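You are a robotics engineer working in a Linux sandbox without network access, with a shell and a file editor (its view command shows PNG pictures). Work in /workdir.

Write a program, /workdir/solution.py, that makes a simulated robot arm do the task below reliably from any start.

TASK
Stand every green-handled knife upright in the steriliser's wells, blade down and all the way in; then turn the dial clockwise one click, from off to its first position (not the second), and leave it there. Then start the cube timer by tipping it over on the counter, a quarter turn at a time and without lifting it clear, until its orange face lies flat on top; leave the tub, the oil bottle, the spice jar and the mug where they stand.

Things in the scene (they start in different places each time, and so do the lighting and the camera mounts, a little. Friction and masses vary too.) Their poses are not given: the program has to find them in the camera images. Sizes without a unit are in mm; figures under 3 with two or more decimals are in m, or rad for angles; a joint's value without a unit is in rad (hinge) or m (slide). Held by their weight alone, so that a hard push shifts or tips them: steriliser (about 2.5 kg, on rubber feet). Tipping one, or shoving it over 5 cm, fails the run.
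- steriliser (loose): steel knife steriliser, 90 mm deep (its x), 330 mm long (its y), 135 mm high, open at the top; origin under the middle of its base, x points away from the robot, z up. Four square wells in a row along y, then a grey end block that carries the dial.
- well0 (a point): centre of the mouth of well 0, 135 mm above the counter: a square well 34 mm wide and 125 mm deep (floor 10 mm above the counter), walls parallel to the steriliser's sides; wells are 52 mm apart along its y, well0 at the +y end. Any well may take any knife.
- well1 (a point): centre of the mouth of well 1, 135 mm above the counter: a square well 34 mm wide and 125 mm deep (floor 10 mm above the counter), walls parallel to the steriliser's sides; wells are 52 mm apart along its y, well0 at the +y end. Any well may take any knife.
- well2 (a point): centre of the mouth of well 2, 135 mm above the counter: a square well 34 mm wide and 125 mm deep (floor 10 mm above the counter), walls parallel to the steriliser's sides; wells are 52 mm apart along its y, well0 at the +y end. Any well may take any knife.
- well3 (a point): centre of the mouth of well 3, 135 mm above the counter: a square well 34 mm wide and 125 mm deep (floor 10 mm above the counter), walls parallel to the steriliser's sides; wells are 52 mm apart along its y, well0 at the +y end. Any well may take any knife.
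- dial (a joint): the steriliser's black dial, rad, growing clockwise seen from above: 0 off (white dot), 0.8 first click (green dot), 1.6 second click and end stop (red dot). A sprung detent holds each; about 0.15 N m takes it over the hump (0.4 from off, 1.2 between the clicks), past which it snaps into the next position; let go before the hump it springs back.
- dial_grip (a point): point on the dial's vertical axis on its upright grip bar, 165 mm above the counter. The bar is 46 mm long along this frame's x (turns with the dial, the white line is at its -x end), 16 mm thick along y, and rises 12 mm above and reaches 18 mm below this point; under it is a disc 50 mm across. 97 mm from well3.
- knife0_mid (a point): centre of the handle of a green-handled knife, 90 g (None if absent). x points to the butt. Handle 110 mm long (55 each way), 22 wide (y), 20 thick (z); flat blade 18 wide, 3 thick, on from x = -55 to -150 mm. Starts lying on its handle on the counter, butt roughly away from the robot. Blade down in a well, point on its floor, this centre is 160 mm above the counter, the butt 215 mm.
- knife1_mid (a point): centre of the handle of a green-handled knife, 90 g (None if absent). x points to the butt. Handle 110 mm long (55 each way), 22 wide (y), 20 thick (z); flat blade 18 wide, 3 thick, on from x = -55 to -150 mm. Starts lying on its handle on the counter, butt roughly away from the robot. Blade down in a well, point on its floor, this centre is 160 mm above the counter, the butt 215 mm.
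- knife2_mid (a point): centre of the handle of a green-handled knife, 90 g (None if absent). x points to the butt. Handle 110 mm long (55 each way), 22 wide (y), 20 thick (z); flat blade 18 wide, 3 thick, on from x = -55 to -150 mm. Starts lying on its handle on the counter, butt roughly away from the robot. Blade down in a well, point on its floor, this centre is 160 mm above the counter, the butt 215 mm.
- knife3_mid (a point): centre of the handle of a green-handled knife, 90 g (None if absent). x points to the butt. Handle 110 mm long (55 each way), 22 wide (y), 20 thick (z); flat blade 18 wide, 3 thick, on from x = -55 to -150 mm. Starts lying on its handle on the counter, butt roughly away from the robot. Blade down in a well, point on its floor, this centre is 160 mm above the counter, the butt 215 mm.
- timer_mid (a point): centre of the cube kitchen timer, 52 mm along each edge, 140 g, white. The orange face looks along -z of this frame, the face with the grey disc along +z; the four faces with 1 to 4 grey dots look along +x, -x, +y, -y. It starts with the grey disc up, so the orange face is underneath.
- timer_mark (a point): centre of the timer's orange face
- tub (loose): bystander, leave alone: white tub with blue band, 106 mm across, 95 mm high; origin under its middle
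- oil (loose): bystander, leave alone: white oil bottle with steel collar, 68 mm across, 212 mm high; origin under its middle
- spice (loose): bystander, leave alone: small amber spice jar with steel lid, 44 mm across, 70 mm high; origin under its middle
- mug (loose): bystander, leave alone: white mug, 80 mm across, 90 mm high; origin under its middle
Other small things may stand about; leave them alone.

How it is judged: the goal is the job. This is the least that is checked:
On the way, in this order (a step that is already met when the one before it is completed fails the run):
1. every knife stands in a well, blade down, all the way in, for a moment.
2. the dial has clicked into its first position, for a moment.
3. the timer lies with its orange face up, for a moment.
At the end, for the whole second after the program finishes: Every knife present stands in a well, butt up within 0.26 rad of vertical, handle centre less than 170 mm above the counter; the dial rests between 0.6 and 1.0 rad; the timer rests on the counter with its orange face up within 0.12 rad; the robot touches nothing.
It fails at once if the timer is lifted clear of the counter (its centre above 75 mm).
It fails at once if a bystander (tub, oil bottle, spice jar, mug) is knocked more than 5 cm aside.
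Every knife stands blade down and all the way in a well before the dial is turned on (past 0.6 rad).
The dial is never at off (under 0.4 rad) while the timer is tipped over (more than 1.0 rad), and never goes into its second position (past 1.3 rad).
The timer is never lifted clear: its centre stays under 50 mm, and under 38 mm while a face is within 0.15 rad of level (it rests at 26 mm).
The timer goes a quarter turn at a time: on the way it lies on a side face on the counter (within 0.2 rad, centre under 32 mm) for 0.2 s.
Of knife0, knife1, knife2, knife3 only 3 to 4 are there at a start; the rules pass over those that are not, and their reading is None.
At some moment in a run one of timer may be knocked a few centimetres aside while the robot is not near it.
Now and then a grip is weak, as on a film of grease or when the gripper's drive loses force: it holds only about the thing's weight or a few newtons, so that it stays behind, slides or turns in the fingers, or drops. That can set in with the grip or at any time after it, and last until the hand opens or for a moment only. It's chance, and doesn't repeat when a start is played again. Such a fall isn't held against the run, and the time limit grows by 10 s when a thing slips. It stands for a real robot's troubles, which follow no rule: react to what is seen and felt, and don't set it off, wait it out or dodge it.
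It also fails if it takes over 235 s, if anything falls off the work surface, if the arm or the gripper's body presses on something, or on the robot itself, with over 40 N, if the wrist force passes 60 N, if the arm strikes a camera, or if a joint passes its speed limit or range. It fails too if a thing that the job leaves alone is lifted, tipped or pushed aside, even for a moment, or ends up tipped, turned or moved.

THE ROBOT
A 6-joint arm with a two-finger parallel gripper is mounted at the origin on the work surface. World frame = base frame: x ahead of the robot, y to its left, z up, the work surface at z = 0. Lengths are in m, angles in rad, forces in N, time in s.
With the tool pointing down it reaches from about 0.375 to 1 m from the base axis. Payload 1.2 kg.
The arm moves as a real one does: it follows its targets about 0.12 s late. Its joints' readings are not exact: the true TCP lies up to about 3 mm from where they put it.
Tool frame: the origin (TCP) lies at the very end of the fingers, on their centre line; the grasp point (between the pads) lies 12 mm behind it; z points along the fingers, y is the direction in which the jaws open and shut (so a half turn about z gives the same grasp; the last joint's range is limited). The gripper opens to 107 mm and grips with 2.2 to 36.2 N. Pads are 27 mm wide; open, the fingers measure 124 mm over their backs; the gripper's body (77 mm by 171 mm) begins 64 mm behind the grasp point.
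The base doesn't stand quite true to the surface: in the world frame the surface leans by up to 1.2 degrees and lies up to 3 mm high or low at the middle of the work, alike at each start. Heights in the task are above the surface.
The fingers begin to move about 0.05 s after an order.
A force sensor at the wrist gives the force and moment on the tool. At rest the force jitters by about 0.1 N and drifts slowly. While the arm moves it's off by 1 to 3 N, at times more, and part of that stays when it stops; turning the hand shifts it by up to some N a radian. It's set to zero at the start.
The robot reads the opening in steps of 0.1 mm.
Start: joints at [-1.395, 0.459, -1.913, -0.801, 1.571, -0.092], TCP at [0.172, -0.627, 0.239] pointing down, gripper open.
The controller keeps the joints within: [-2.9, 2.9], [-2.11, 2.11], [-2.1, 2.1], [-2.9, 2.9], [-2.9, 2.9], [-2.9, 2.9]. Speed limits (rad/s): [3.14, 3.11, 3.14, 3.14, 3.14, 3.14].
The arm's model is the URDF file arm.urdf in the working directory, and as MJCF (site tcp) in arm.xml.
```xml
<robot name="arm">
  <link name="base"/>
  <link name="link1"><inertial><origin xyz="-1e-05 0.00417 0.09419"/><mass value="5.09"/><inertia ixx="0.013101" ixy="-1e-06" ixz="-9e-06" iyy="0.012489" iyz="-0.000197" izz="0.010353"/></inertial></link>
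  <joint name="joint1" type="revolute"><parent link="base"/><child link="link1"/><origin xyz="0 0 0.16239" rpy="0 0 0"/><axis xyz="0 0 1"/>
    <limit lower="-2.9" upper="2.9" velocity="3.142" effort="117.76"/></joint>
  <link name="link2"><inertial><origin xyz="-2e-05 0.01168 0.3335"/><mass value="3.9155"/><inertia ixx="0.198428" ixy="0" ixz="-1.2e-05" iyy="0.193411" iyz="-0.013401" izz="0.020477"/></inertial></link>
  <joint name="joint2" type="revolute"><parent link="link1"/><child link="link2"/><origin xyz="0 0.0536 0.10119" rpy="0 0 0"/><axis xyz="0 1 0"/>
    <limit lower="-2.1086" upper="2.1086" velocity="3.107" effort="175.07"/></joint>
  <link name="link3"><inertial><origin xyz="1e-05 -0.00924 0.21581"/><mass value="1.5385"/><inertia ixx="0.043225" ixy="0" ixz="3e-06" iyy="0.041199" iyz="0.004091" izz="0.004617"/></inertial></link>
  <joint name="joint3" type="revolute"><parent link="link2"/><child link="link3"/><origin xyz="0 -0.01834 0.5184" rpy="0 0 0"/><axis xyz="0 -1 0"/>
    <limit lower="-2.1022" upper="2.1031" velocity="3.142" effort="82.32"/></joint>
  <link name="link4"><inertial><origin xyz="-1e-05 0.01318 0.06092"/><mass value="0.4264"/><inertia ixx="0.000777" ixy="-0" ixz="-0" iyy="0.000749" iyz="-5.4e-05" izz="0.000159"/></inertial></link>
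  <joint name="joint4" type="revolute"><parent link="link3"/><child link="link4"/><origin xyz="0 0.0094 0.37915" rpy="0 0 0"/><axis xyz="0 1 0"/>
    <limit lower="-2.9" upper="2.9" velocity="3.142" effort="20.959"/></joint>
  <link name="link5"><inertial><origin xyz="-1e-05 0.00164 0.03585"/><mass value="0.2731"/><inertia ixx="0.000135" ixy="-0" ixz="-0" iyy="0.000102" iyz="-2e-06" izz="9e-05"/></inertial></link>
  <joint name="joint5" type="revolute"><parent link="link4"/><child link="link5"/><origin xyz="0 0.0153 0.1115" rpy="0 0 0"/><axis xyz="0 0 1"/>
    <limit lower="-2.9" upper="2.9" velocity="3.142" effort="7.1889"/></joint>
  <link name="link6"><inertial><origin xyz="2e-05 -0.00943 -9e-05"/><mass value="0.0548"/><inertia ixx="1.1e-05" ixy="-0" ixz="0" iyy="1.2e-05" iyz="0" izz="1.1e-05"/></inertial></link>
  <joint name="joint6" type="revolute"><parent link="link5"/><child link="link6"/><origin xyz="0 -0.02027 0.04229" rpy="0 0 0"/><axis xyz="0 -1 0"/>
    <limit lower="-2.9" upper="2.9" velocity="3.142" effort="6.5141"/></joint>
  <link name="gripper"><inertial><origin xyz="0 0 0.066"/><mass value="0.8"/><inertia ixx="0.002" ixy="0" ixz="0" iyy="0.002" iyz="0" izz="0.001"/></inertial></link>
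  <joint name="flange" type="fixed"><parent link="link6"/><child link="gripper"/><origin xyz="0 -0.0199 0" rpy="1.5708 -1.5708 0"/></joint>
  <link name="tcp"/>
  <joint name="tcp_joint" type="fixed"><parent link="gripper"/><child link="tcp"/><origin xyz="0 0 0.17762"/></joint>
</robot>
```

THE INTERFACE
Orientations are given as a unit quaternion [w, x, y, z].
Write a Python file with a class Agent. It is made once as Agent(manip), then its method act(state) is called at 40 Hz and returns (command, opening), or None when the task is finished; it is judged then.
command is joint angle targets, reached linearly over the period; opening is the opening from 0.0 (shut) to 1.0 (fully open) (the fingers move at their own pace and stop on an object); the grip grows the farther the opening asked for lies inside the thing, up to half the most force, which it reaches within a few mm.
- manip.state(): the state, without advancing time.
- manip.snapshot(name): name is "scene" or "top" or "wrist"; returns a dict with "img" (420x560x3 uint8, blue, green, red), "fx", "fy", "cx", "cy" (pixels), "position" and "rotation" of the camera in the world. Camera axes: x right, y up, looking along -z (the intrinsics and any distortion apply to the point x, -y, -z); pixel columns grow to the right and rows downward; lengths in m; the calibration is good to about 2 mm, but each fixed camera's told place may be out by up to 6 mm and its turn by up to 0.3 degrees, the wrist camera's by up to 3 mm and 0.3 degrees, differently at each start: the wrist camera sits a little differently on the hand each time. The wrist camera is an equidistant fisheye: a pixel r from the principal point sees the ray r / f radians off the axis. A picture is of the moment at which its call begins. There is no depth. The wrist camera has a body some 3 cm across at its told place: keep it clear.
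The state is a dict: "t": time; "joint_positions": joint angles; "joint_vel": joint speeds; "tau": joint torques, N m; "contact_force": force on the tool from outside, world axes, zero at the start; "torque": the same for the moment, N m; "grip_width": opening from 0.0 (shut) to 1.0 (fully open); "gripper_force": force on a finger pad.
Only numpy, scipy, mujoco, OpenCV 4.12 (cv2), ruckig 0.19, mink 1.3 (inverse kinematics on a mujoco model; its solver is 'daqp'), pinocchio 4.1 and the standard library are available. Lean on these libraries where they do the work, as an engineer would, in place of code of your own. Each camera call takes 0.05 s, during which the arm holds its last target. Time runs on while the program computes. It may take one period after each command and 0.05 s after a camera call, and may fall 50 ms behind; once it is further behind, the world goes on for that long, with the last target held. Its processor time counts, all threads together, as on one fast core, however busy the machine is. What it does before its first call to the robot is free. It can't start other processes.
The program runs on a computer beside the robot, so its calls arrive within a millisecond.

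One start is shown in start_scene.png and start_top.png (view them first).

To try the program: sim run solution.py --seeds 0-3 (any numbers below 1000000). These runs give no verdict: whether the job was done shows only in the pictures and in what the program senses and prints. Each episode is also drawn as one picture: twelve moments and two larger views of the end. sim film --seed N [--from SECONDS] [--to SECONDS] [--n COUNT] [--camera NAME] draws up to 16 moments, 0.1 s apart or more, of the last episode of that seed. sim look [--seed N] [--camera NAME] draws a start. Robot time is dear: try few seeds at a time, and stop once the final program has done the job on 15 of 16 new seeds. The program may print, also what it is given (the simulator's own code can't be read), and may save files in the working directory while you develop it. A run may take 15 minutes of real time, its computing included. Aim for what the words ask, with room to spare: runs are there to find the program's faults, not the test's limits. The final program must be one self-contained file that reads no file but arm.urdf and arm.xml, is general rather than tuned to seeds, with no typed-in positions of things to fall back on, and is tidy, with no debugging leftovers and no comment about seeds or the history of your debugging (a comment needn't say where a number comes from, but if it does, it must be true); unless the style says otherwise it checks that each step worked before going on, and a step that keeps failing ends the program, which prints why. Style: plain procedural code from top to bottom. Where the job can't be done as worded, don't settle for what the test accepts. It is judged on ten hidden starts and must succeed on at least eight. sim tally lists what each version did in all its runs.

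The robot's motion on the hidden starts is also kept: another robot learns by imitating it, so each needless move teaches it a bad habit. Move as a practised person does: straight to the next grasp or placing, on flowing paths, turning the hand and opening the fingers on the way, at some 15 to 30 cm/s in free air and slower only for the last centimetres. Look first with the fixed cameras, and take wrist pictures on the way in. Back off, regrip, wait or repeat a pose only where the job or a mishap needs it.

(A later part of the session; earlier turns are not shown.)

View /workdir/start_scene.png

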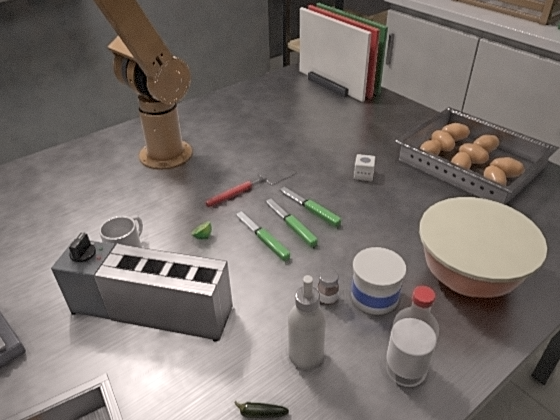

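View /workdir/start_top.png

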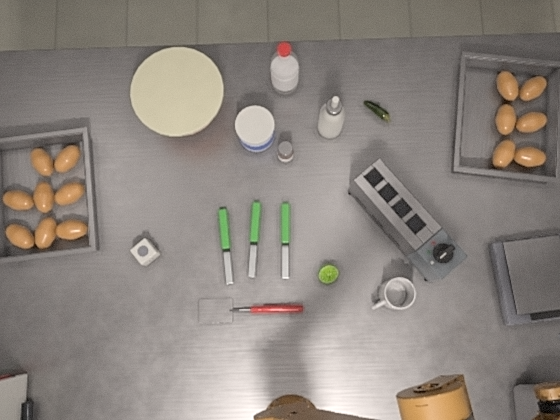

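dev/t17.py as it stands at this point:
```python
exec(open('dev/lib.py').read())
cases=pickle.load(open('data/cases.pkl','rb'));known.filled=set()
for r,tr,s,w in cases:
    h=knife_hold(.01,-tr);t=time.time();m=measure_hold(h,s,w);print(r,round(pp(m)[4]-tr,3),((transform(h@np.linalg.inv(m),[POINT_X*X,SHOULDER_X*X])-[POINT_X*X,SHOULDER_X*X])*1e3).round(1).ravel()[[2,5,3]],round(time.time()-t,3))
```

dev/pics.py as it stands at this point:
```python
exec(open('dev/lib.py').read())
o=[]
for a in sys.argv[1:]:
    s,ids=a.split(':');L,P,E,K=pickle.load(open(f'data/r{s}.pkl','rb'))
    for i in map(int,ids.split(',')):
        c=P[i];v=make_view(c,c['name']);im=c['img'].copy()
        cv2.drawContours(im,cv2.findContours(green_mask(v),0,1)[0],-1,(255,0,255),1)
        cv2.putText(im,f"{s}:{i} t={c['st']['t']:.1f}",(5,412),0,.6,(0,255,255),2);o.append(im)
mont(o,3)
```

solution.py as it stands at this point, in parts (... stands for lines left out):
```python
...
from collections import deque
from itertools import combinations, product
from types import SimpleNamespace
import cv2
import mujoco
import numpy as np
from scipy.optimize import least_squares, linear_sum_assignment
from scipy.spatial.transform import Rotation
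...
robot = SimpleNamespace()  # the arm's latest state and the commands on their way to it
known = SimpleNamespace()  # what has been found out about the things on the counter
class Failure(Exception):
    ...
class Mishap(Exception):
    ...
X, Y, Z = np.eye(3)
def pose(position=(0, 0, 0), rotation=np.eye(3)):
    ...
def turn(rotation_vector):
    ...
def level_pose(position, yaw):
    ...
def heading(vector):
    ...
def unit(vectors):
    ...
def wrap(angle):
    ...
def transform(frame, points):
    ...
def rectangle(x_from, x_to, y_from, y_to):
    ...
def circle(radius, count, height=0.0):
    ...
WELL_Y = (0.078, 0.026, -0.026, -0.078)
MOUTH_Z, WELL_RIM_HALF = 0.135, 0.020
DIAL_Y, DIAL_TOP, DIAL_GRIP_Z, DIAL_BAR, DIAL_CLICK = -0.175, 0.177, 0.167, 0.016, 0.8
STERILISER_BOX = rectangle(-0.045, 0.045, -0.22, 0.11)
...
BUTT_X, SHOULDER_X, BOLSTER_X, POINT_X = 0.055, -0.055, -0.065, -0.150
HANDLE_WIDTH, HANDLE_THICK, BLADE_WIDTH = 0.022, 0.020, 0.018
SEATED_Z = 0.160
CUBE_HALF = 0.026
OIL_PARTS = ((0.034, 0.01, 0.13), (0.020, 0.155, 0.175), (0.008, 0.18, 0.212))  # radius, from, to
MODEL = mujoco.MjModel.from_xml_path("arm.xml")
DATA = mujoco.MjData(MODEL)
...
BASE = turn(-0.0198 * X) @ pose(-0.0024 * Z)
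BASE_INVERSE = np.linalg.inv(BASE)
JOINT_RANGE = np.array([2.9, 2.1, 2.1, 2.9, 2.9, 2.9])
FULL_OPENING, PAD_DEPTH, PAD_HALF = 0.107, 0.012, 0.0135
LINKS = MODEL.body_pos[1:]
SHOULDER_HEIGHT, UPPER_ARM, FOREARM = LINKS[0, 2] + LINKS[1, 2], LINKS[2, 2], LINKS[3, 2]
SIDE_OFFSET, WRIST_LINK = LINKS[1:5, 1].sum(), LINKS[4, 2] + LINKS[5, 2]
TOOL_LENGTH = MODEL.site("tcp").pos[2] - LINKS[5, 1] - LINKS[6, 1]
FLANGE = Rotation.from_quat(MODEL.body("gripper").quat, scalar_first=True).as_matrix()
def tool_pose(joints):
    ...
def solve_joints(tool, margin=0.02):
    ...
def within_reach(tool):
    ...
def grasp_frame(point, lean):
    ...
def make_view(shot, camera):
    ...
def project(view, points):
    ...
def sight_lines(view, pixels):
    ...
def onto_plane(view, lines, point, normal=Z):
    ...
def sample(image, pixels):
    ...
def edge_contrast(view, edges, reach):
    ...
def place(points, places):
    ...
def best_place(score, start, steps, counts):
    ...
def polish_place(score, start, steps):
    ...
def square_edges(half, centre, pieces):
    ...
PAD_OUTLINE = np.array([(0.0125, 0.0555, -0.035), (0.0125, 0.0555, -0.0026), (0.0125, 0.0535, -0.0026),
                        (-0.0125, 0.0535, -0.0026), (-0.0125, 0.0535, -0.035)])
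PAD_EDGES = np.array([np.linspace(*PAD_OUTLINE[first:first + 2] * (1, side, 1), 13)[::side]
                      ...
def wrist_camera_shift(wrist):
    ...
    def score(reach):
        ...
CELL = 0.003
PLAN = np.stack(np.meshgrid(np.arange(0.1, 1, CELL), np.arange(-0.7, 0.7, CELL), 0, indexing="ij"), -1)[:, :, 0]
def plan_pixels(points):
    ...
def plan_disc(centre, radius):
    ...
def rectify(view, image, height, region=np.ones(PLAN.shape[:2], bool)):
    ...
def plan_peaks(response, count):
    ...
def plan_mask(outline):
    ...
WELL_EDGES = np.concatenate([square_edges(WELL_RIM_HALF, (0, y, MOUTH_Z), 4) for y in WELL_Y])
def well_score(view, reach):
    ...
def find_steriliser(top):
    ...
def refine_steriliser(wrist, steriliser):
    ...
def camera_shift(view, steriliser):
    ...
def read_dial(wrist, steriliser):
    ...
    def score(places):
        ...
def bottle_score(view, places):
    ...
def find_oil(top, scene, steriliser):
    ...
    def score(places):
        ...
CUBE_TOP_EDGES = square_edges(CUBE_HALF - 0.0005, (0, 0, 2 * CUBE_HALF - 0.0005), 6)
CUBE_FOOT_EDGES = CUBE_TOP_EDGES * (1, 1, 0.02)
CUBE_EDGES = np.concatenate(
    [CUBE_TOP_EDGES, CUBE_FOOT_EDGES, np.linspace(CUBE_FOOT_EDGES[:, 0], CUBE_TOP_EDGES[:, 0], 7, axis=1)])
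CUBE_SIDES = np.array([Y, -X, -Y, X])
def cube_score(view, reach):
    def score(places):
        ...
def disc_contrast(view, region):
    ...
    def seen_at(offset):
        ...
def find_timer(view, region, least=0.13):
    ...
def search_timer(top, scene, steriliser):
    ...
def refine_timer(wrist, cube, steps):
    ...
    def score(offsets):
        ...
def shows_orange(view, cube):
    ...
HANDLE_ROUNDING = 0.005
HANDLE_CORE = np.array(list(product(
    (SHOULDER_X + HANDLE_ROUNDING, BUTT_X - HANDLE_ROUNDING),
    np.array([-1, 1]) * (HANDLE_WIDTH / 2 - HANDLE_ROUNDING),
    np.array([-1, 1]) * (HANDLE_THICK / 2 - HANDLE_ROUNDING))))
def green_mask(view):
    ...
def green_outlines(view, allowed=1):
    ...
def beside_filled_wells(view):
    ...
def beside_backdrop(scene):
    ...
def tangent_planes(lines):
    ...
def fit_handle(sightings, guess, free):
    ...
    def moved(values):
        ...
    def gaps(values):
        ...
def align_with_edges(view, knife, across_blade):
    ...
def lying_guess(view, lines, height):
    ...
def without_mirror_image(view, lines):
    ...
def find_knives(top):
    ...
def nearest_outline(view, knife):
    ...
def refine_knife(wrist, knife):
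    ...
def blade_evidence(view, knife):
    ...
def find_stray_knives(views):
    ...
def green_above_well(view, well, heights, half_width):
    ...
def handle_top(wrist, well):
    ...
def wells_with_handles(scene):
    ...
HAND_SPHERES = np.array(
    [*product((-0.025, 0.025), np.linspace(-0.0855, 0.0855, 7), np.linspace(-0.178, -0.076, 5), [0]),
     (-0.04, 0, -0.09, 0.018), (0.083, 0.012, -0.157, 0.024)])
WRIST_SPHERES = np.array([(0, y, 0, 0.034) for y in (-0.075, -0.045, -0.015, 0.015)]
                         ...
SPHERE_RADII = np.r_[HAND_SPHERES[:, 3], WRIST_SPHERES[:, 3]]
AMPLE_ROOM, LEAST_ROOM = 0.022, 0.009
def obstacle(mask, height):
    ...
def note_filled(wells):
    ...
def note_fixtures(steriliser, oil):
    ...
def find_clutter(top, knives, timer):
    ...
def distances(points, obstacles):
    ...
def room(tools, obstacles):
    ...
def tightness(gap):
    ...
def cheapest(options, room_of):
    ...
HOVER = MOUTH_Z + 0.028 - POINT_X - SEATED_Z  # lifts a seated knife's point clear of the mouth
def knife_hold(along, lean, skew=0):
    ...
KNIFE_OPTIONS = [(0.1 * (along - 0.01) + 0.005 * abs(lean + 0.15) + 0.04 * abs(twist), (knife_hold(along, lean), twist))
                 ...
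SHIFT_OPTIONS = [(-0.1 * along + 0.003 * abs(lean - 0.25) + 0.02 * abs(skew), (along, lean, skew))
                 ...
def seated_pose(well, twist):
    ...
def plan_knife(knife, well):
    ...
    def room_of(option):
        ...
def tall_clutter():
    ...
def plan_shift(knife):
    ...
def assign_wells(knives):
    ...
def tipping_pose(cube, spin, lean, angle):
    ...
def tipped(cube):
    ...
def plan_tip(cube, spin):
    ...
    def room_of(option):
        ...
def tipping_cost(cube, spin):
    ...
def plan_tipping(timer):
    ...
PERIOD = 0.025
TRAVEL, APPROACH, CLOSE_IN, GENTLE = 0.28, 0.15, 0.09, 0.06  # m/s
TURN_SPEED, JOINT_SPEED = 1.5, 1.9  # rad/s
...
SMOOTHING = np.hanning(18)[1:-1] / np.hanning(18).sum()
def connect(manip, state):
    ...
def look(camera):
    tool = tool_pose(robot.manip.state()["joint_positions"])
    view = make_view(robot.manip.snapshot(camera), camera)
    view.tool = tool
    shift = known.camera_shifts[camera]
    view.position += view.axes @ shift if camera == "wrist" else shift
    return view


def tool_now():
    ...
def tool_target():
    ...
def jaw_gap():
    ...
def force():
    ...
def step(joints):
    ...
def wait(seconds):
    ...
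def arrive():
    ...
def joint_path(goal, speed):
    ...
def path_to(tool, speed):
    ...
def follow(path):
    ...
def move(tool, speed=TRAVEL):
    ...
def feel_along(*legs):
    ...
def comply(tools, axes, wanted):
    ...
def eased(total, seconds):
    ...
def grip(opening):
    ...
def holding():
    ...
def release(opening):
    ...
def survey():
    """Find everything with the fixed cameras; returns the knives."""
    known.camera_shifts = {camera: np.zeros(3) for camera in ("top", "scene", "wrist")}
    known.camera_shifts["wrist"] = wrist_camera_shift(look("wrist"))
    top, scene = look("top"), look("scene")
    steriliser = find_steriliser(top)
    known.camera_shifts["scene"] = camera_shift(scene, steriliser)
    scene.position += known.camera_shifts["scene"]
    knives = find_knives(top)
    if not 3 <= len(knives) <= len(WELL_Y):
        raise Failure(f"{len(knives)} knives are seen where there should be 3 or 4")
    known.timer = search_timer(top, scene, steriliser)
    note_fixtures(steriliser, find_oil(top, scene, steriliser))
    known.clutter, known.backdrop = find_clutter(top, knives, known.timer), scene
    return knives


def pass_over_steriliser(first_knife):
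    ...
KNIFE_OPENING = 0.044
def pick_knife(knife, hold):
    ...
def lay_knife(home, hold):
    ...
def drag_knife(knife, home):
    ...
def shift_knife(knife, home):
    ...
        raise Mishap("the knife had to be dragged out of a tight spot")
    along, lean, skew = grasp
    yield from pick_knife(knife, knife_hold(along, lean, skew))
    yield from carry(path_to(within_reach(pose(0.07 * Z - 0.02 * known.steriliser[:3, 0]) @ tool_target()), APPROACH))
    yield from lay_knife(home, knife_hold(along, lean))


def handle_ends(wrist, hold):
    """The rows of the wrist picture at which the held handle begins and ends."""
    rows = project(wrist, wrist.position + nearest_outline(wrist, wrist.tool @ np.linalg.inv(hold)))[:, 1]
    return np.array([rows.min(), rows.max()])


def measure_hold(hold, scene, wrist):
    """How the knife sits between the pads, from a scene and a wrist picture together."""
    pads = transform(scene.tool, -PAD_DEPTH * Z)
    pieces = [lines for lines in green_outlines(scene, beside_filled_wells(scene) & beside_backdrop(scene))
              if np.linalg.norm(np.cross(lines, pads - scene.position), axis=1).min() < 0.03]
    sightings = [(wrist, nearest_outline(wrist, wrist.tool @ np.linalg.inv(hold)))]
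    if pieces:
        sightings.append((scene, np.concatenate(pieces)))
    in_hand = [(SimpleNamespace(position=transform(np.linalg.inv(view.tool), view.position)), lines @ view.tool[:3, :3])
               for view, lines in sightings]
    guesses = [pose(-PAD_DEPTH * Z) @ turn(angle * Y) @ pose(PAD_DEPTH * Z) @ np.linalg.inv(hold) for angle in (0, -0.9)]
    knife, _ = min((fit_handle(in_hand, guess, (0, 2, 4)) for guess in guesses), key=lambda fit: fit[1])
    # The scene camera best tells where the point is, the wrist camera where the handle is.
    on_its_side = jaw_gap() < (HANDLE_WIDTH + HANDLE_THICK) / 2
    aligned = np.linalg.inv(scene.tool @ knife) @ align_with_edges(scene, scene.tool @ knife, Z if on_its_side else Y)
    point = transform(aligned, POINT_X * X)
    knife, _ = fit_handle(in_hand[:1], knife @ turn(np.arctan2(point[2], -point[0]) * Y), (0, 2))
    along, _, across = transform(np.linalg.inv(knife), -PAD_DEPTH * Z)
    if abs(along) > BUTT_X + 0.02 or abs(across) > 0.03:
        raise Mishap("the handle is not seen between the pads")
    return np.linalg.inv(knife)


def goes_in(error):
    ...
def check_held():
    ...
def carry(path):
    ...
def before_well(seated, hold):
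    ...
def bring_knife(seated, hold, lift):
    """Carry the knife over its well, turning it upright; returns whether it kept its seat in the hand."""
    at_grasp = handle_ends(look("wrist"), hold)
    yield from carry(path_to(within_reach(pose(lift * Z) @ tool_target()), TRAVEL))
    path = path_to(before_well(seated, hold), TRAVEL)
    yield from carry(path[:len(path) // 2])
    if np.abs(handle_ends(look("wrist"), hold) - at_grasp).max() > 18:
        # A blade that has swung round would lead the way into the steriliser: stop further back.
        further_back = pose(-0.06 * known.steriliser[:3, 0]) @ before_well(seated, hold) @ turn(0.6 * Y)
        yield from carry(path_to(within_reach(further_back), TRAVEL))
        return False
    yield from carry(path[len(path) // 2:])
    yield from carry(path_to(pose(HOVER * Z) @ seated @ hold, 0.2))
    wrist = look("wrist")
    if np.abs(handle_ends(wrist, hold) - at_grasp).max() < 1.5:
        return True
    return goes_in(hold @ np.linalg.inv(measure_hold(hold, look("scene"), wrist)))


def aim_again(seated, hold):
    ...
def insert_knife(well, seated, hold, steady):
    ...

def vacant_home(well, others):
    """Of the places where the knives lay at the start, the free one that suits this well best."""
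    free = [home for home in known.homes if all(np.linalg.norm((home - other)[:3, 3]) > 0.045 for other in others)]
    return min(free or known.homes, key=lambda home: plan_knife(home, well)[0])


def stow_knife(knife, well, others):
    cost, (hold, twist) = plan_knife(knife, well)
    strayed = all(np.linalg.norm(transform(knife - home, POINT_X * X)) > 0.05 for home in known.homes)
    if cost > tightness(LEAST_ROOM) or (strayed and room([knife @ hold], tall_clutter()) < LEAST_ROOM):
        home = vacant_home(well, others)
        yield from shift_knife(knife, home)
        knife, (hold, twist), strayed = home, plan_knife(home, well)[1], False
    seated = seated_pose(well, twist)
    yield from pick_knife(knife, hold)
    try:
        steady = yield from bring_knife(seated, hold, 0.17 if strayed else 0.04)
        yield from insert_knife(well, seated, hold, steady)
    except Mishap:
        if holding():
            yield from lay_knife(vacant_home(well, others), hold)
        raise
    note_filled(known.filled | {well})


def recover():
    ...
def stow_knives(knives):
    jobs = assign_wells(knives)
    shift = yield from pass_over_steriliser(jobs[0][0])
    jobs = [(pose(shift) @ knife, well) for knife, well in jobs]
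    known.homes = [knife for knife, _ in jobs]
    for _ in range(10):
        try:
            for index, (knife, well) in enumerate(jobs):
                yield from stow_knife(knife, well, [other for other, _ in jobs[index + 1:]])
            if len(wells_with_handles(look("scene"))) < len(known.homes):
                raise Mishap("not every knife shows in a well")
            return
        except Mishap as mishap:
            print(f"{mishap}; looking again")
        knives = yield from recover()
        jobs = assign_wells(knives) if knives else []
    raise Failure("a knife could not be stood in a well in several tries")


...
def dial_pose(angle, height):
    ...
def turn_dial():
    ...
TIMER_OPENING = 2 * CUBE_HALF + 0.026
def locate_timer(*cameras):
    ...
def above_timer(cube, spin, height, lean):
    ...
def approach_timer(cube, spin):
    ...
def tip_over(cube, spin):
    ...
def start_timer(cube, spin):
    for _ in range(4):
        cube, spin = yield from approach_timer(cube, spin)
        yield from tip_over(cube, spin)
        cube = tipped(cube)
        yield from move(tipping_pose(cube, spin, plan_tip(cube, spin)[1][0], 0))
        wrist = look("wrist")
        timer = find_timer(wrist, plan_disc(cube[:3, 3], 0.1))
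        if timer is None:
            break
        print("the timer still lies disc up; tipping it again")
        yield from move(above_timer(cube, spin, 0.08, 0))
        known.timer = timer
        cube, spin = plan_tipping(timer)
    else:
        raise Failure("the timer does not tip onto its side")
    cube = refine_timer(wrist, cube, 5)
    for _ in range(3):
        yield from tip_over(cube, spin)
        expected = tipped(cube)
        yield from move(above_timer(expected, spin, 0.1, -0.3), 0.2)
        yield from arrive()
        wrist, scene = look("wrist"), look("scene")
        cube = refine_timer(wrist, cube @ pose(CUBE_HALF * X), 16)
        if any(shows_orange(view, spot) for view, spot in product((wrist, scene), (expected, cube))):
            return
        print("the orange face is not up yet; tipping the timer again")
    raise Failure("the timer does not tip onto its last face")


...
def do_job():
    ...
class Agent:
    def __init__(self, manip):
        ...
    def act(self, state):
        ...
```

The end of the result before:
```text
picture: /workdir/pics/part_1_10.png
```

```bash
cd /workdir && cat > dev/t22.py <<'E'
exec(open('dev/lib.py').read())
def V(i):
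    c=P[i];v=make_view(c,c['name']);v.tool=tool_pose(c['st']['joint_positions']);sh=K['camera_shifts'][c['name']]
    v.position+=v.axes@sh if c['name']=='wrist' else sh;return v
def width(v,r0,r1,c):
    b,g,r=cv2.split(v.colour);e=((g-np.maximum(r,b))/(g+10))[r0:r1,c-35:c+35].mean(0);top=np.median(e[25:45]);return np.clip(e/top,0,1).sum()
for s in sys.argv[1:]:
    L,P,E,K=pickle.load(open(f'data/r{s}.pkl','rb'));K['camera_shifts'].setdefault('wrist',np.zeros(3));vars(known).update(K);known.filled=set();known.backdrop=V(2)
    print('seed',s)
    for e in E:
        if e[1] in('handle_ends','measure_hold'):
            i=e[4]
            if P[i]['name']!='wrist': print('   ',e[2]);continue
            w=V(i);k0=w.tool@np.linalg.inv(knife_hold(.01,-.15));ln=nearest_outline(w,k0);k,m=fit_handle([(w,ln)],k0,(0,1,2,4))
            px=project(w,w.position+ln);r0=int(px[:,1].min());c=int(px[px[:,1]<r0+40,0].mean())
            print(' %.1f pic%d'%(e[0],i),pp(np.linalg.inv(k)@w.tool)[[0,2,4]],'w %.2f'%width(w,r0+8,r0+40,c),e[2])
        if e[1] in('stow_knife','err'):print('  --',e[2])
E
python dev/t22.py 10 9 11 12; python - <<'E'
exec(open('/workdir/dev/lib.py').read())
E
```

View /workdir/pics/part_1_10.png

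```text
seed 10
 6.4 pic5 [ 0.0085 -0.0055  0.1423] w 45.60 [153. 356.]
 7.3 pic6 [ 0.0082 -0.0034  0.2367] w 43.87 [153. 357.]
 8.6 pic7 [ 0.0082 -0.0023  0.2434] w 43.36 [152. 357.]
 9.8 pic9 [ 0.0066 -0.0052  0.1116] w 43.25 [ 0.0072  0.     -0.0029  3.1416  0.2304]
  -- -14.9/-7.1/1.2
 10.3 pic11 [ 0.0071 -0.0044  0.1467] w 41.87 [ 0.0073  0.     -0.0029  3.1416  0.2524]
  -- -5.1/-2.3/-0.1
  -- None
 16.2 pic14 [ 0.0087 -0.0059  0.14  ] w 46.19 [152. 356.]
 17.2 pic15 [ 0.008  -0.0043  0.1866] w 46.46 [153. 357.]
 18.6 pic16 [ 0.0079 -0.003   0.1899] w 45.33 [152. 356.]
  -- None
 24.3 pic19 [ 0.0084 -0.0057  0.1275] w 45.81 [153. 356.]
 25.5 pic20 [ 0.008  -0.0019  0.291 ] w 44.73 [153. 358.]
 27.0 pic21 [ 0.0079 -0.0013  0.272 ] w 42.71 [153. 357.]
 28.2 pic23 [ 0.0058 -0.0026  0.17  ] w 42.80 [ 0.0068  0.     -0.0008  3.1416  0.2838]
  -- -25.4/-12.5/2.2
 28.8 pic25 [ 0.0062 -0.003   0.1771] w 42.10 [ 0.0065  0.     -0.0013  3.1416  0.2773]
  -- -1.0/-0.6/0.4
  -- None
seed 9
 6.2 pic5 [ 0.0093 -0.0056 -0.112 ] w 50.70 [153. 348.]
 7.0 pic6 [ 0.0085 -0.0056 -0.0994] w 48.60 [154. 349.]
 8.2 pic7 [ 0.0087 -0.004  -0.0403] w 49.95 [152. 349.]
  -- None
 13.4 pic10 [ 0.0077 -0.0038  0.1296] w 46.86 [151. 357.]
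 14.3 pic11 [ 0.007  -0.0024  0.1718] w 45.37 [152. 357.]
 15.5 pic12 [ 0.007  -0.0034  0.1778] w 45.74 [151. 358.]
  -- None
 20.9 pic15 [ 0.0076 -0.003   0.1497] w 45.79 [151. 357.]
 22.0 pic16 [ 0.0072 -0.0033  0.1732] w 45.15 [152. 358.]
 23.4 pic17 [ 0.0069 -0.0027  0.1903] w 45.46 [151. 358.]
  -- None
 29.1 pic20 [ 0.0071 -0.0025  0.2115] w 44.47 [152. 358.]
 30.4 pic21 [ 0.0066 -0.0031  0.2392] w 45.04 [152. 360.]
 31.9 pic22 [ 0.0066 -0.0026  0.2706] w 42.94 [152. 361.]
    [ 0.0063  0.     -0.004   3.1416  0.2141]
  -- 0.9/0.3/1.1
  -- None
seed 11
 6.1 pic5 [ 0.0079 -0.0063  0.1218] w 45.63 [155. 360.]
 6.9 pic6 [ 0.0073 -0.0044  0.1298] w 44.44 [156. 359.]
 8.1 pic7 [ 0.0074 -0.0056  0.105 ] w 45.50 [156. 359.]
  -- None
 13.2 pic10 [ 0.0076 -0.0059  0.1168] w 45.70 [156. 359.]
 14.1 pic11 [ 0.0068 -0.0049  0.1097] w 44.27 [157. 360.]
 15.3 pic12 [ 0.0072 -0.0073  0.0706] w 45.97 [156. 360.]
  -- None
 20.7 pic15 [ 0.0061 -0.0034  0.2803] w 43.09 [158. 363.]
 21.8 pic16 [ 0.0058 -0.0028  0.2796] w 41.71 [158. 363.]
 23.2 pic17 [ 0.0054 -0.0044  0.2457] w 42.02 [158. 365.]
    [ 0.0058  0.     -0.0038  3.1416  0.3014]
  -- -1.1/0.0/0.7
  -- None
 29.1 pic21 [ 0.008  -0.0043  0.1517] w 44.93 [155. 358.]
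 30.2 pic22 [ 0.0073 -0.0034  0.1678] w 43.84 [155. 359.]
 31.7 pic23 [ 0.0075 -0.0057  0.0952] w 45.33 [155. 359.]
  -- None
seed 12
 6.1 pic5 [ 0.0091 -0.0046  0.052 ] w 48.57 [147. 352.]
 6.9 pic6 [ 0.0084 -0.004   0.0283] w 47.68 [148. 352.]
 8.0 pic7 [ 0.0095 -0.005   0.0157] w 49.18 [147. 351.]
  -- None
 13.2 pic10 [ 0.008  -0.0033  0.2117] w 45.42 [148. 357.]
 14.1 pic11 [ 0.0072 -0.0022  0.1732] w 44.48 [149. 357.]
 15.3 pic12 [ 0.0074 -0.0037  0.1709] w 45.70 [148. 356.]
  -- None
 20.6 pic15 [ 0.0068 -0.0019  0.3283] w 42.71 [150. 361.]
 21.7 pic16 [ 0.0059 -0.0009  0.2977] w 42.46 [151. 361.]
 23.0 pic17 [ 0.0057 -0.0016  0.2553] w 42.58 [151. 360.]
  -- None
 28.8 pic20 [ 0.0083 -0.0034  0.2176] w 45.90 [147. 357.]
 30.0 pic21 [ 0.0074 -0.0023  0.1632] w 45.09 [148. 356.]
 31.4 pic22 [ 0.008  -0.0048  0.1596] w 45.88 [147. 356.]
  -- None
```

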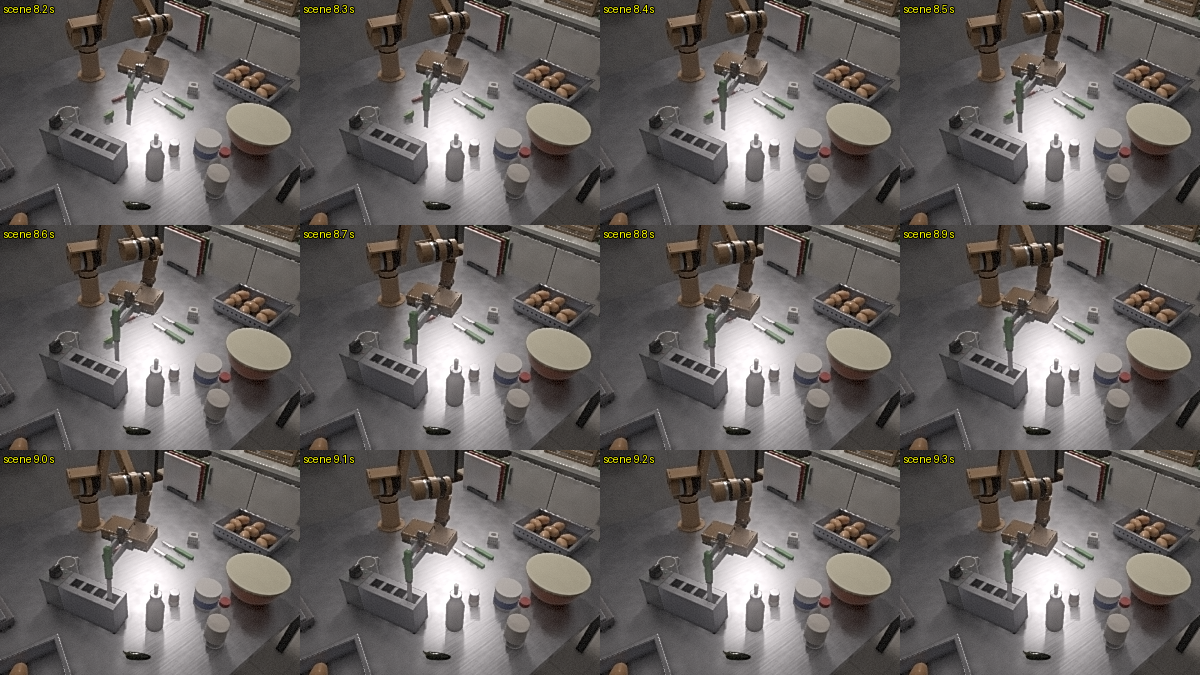

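```bash
cd /workdir && python - <<'E'
exec(open('dev/ed.py').read())
sub('e','''    wrist = look("wrist")
    if np.abs(handle_ends(wrist, hold) - at_grasp).max() < 1.5:
        return True
    return goes_in(hold @ np.linalg.inv(measure_hold(hold, look("scene"), wrist)))''','''    return goes_in(hold @ np.linalg.inv(measure_hold(hold, look("scene"), look("wrist"))))''')
E
cat dev/t5.py; sim film --seed 12 --from 9.6 --to 10.6 --n 4 --camera scene; python - <<'E'
import cv2,numpy as np
ims=[cv2.resize(cv2.imread(f'/workdir/data/top_{i}.png'),(420,315),interpolation=cv2.INTER_AREA) for i in range(16)]
cv2.imwrite('/workdir/data/m.png',np.vstack([np.hstack(ims[i:i+4]) for i in range(0,16,4)]))
E
```

View /workdir/data/m.png

View /workdir/pics/film_49_12.png

```text
exec(open('dev/lib.py').read())
ims=[]
for s in range(16):
    d=pickle.load(open(f'data/s{s}.pkl','rb'));connect(SimpleNamespace(snapshot=d.get,state=lambda:d['st']),d['st'])
    t=time.time();K=survey();t1=time.time();J=assign_wells(K);t2=time.time()
    o=''
    for k,w in J:
        c,(h,tw)=plan_knife(k,w);o+=f" |w{w} l{np.arcsin(h[0,2]):.2f} a{(h@[0,0,-.012,1])[0]*1e3:.0f} t{tw} r{room([k@h],known.obstacles)*1e3:.0f},{room([seated_pose(w,tw)@h],known.obstacles)*1e3:.0f}"
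        for T in(k@pose(.11*Z)@h,before_well(seated_pose(w,tw),h),pose(HOVER*Z)@seated_pose(w,tw)@h,pose(0.03*Z-.07*known.steriliser[:3,0])@seated_pose(w,tw)@h): o+='X' if solve_joints(T) is None else '.'
    t3=time.time();c,sp=plan_tipping(known.timer);t4=time.time()
    print(s,np.round([t1-t,t2-t1,t4-t3],2),o,'\n    tip',round(np.degrees(heading(c[:,0]))),round(sp),[(round(p[0]*1e3),np.degrees(p[1]).round()) for p in(plan_tip(c,sp),plan_tip(tipped(c),sp))],known.oil[:2],
      np.round([blade_evidence(look('top'),k)-blade_evidence(look('top'),k@turn(np.pi*Z)) for k in K],2),len(find_stray_knives([look('top'),look('scene')])),len(K))
    top=look('top');im=rectify(top,top.colour,.02).astype('u1');im[known.clutter[0][1]==0]=(0,0,255)
    cv2.line(im,*[tuple(np.int32(plan_pixels(T[:3,3]))) for T in(c,tipped(tipped(c)))],(255,0,0),2);ims.append(im[::-1,::-1])
mont(ims,4)
picture: /workdir/pics/part_2_12.png
```

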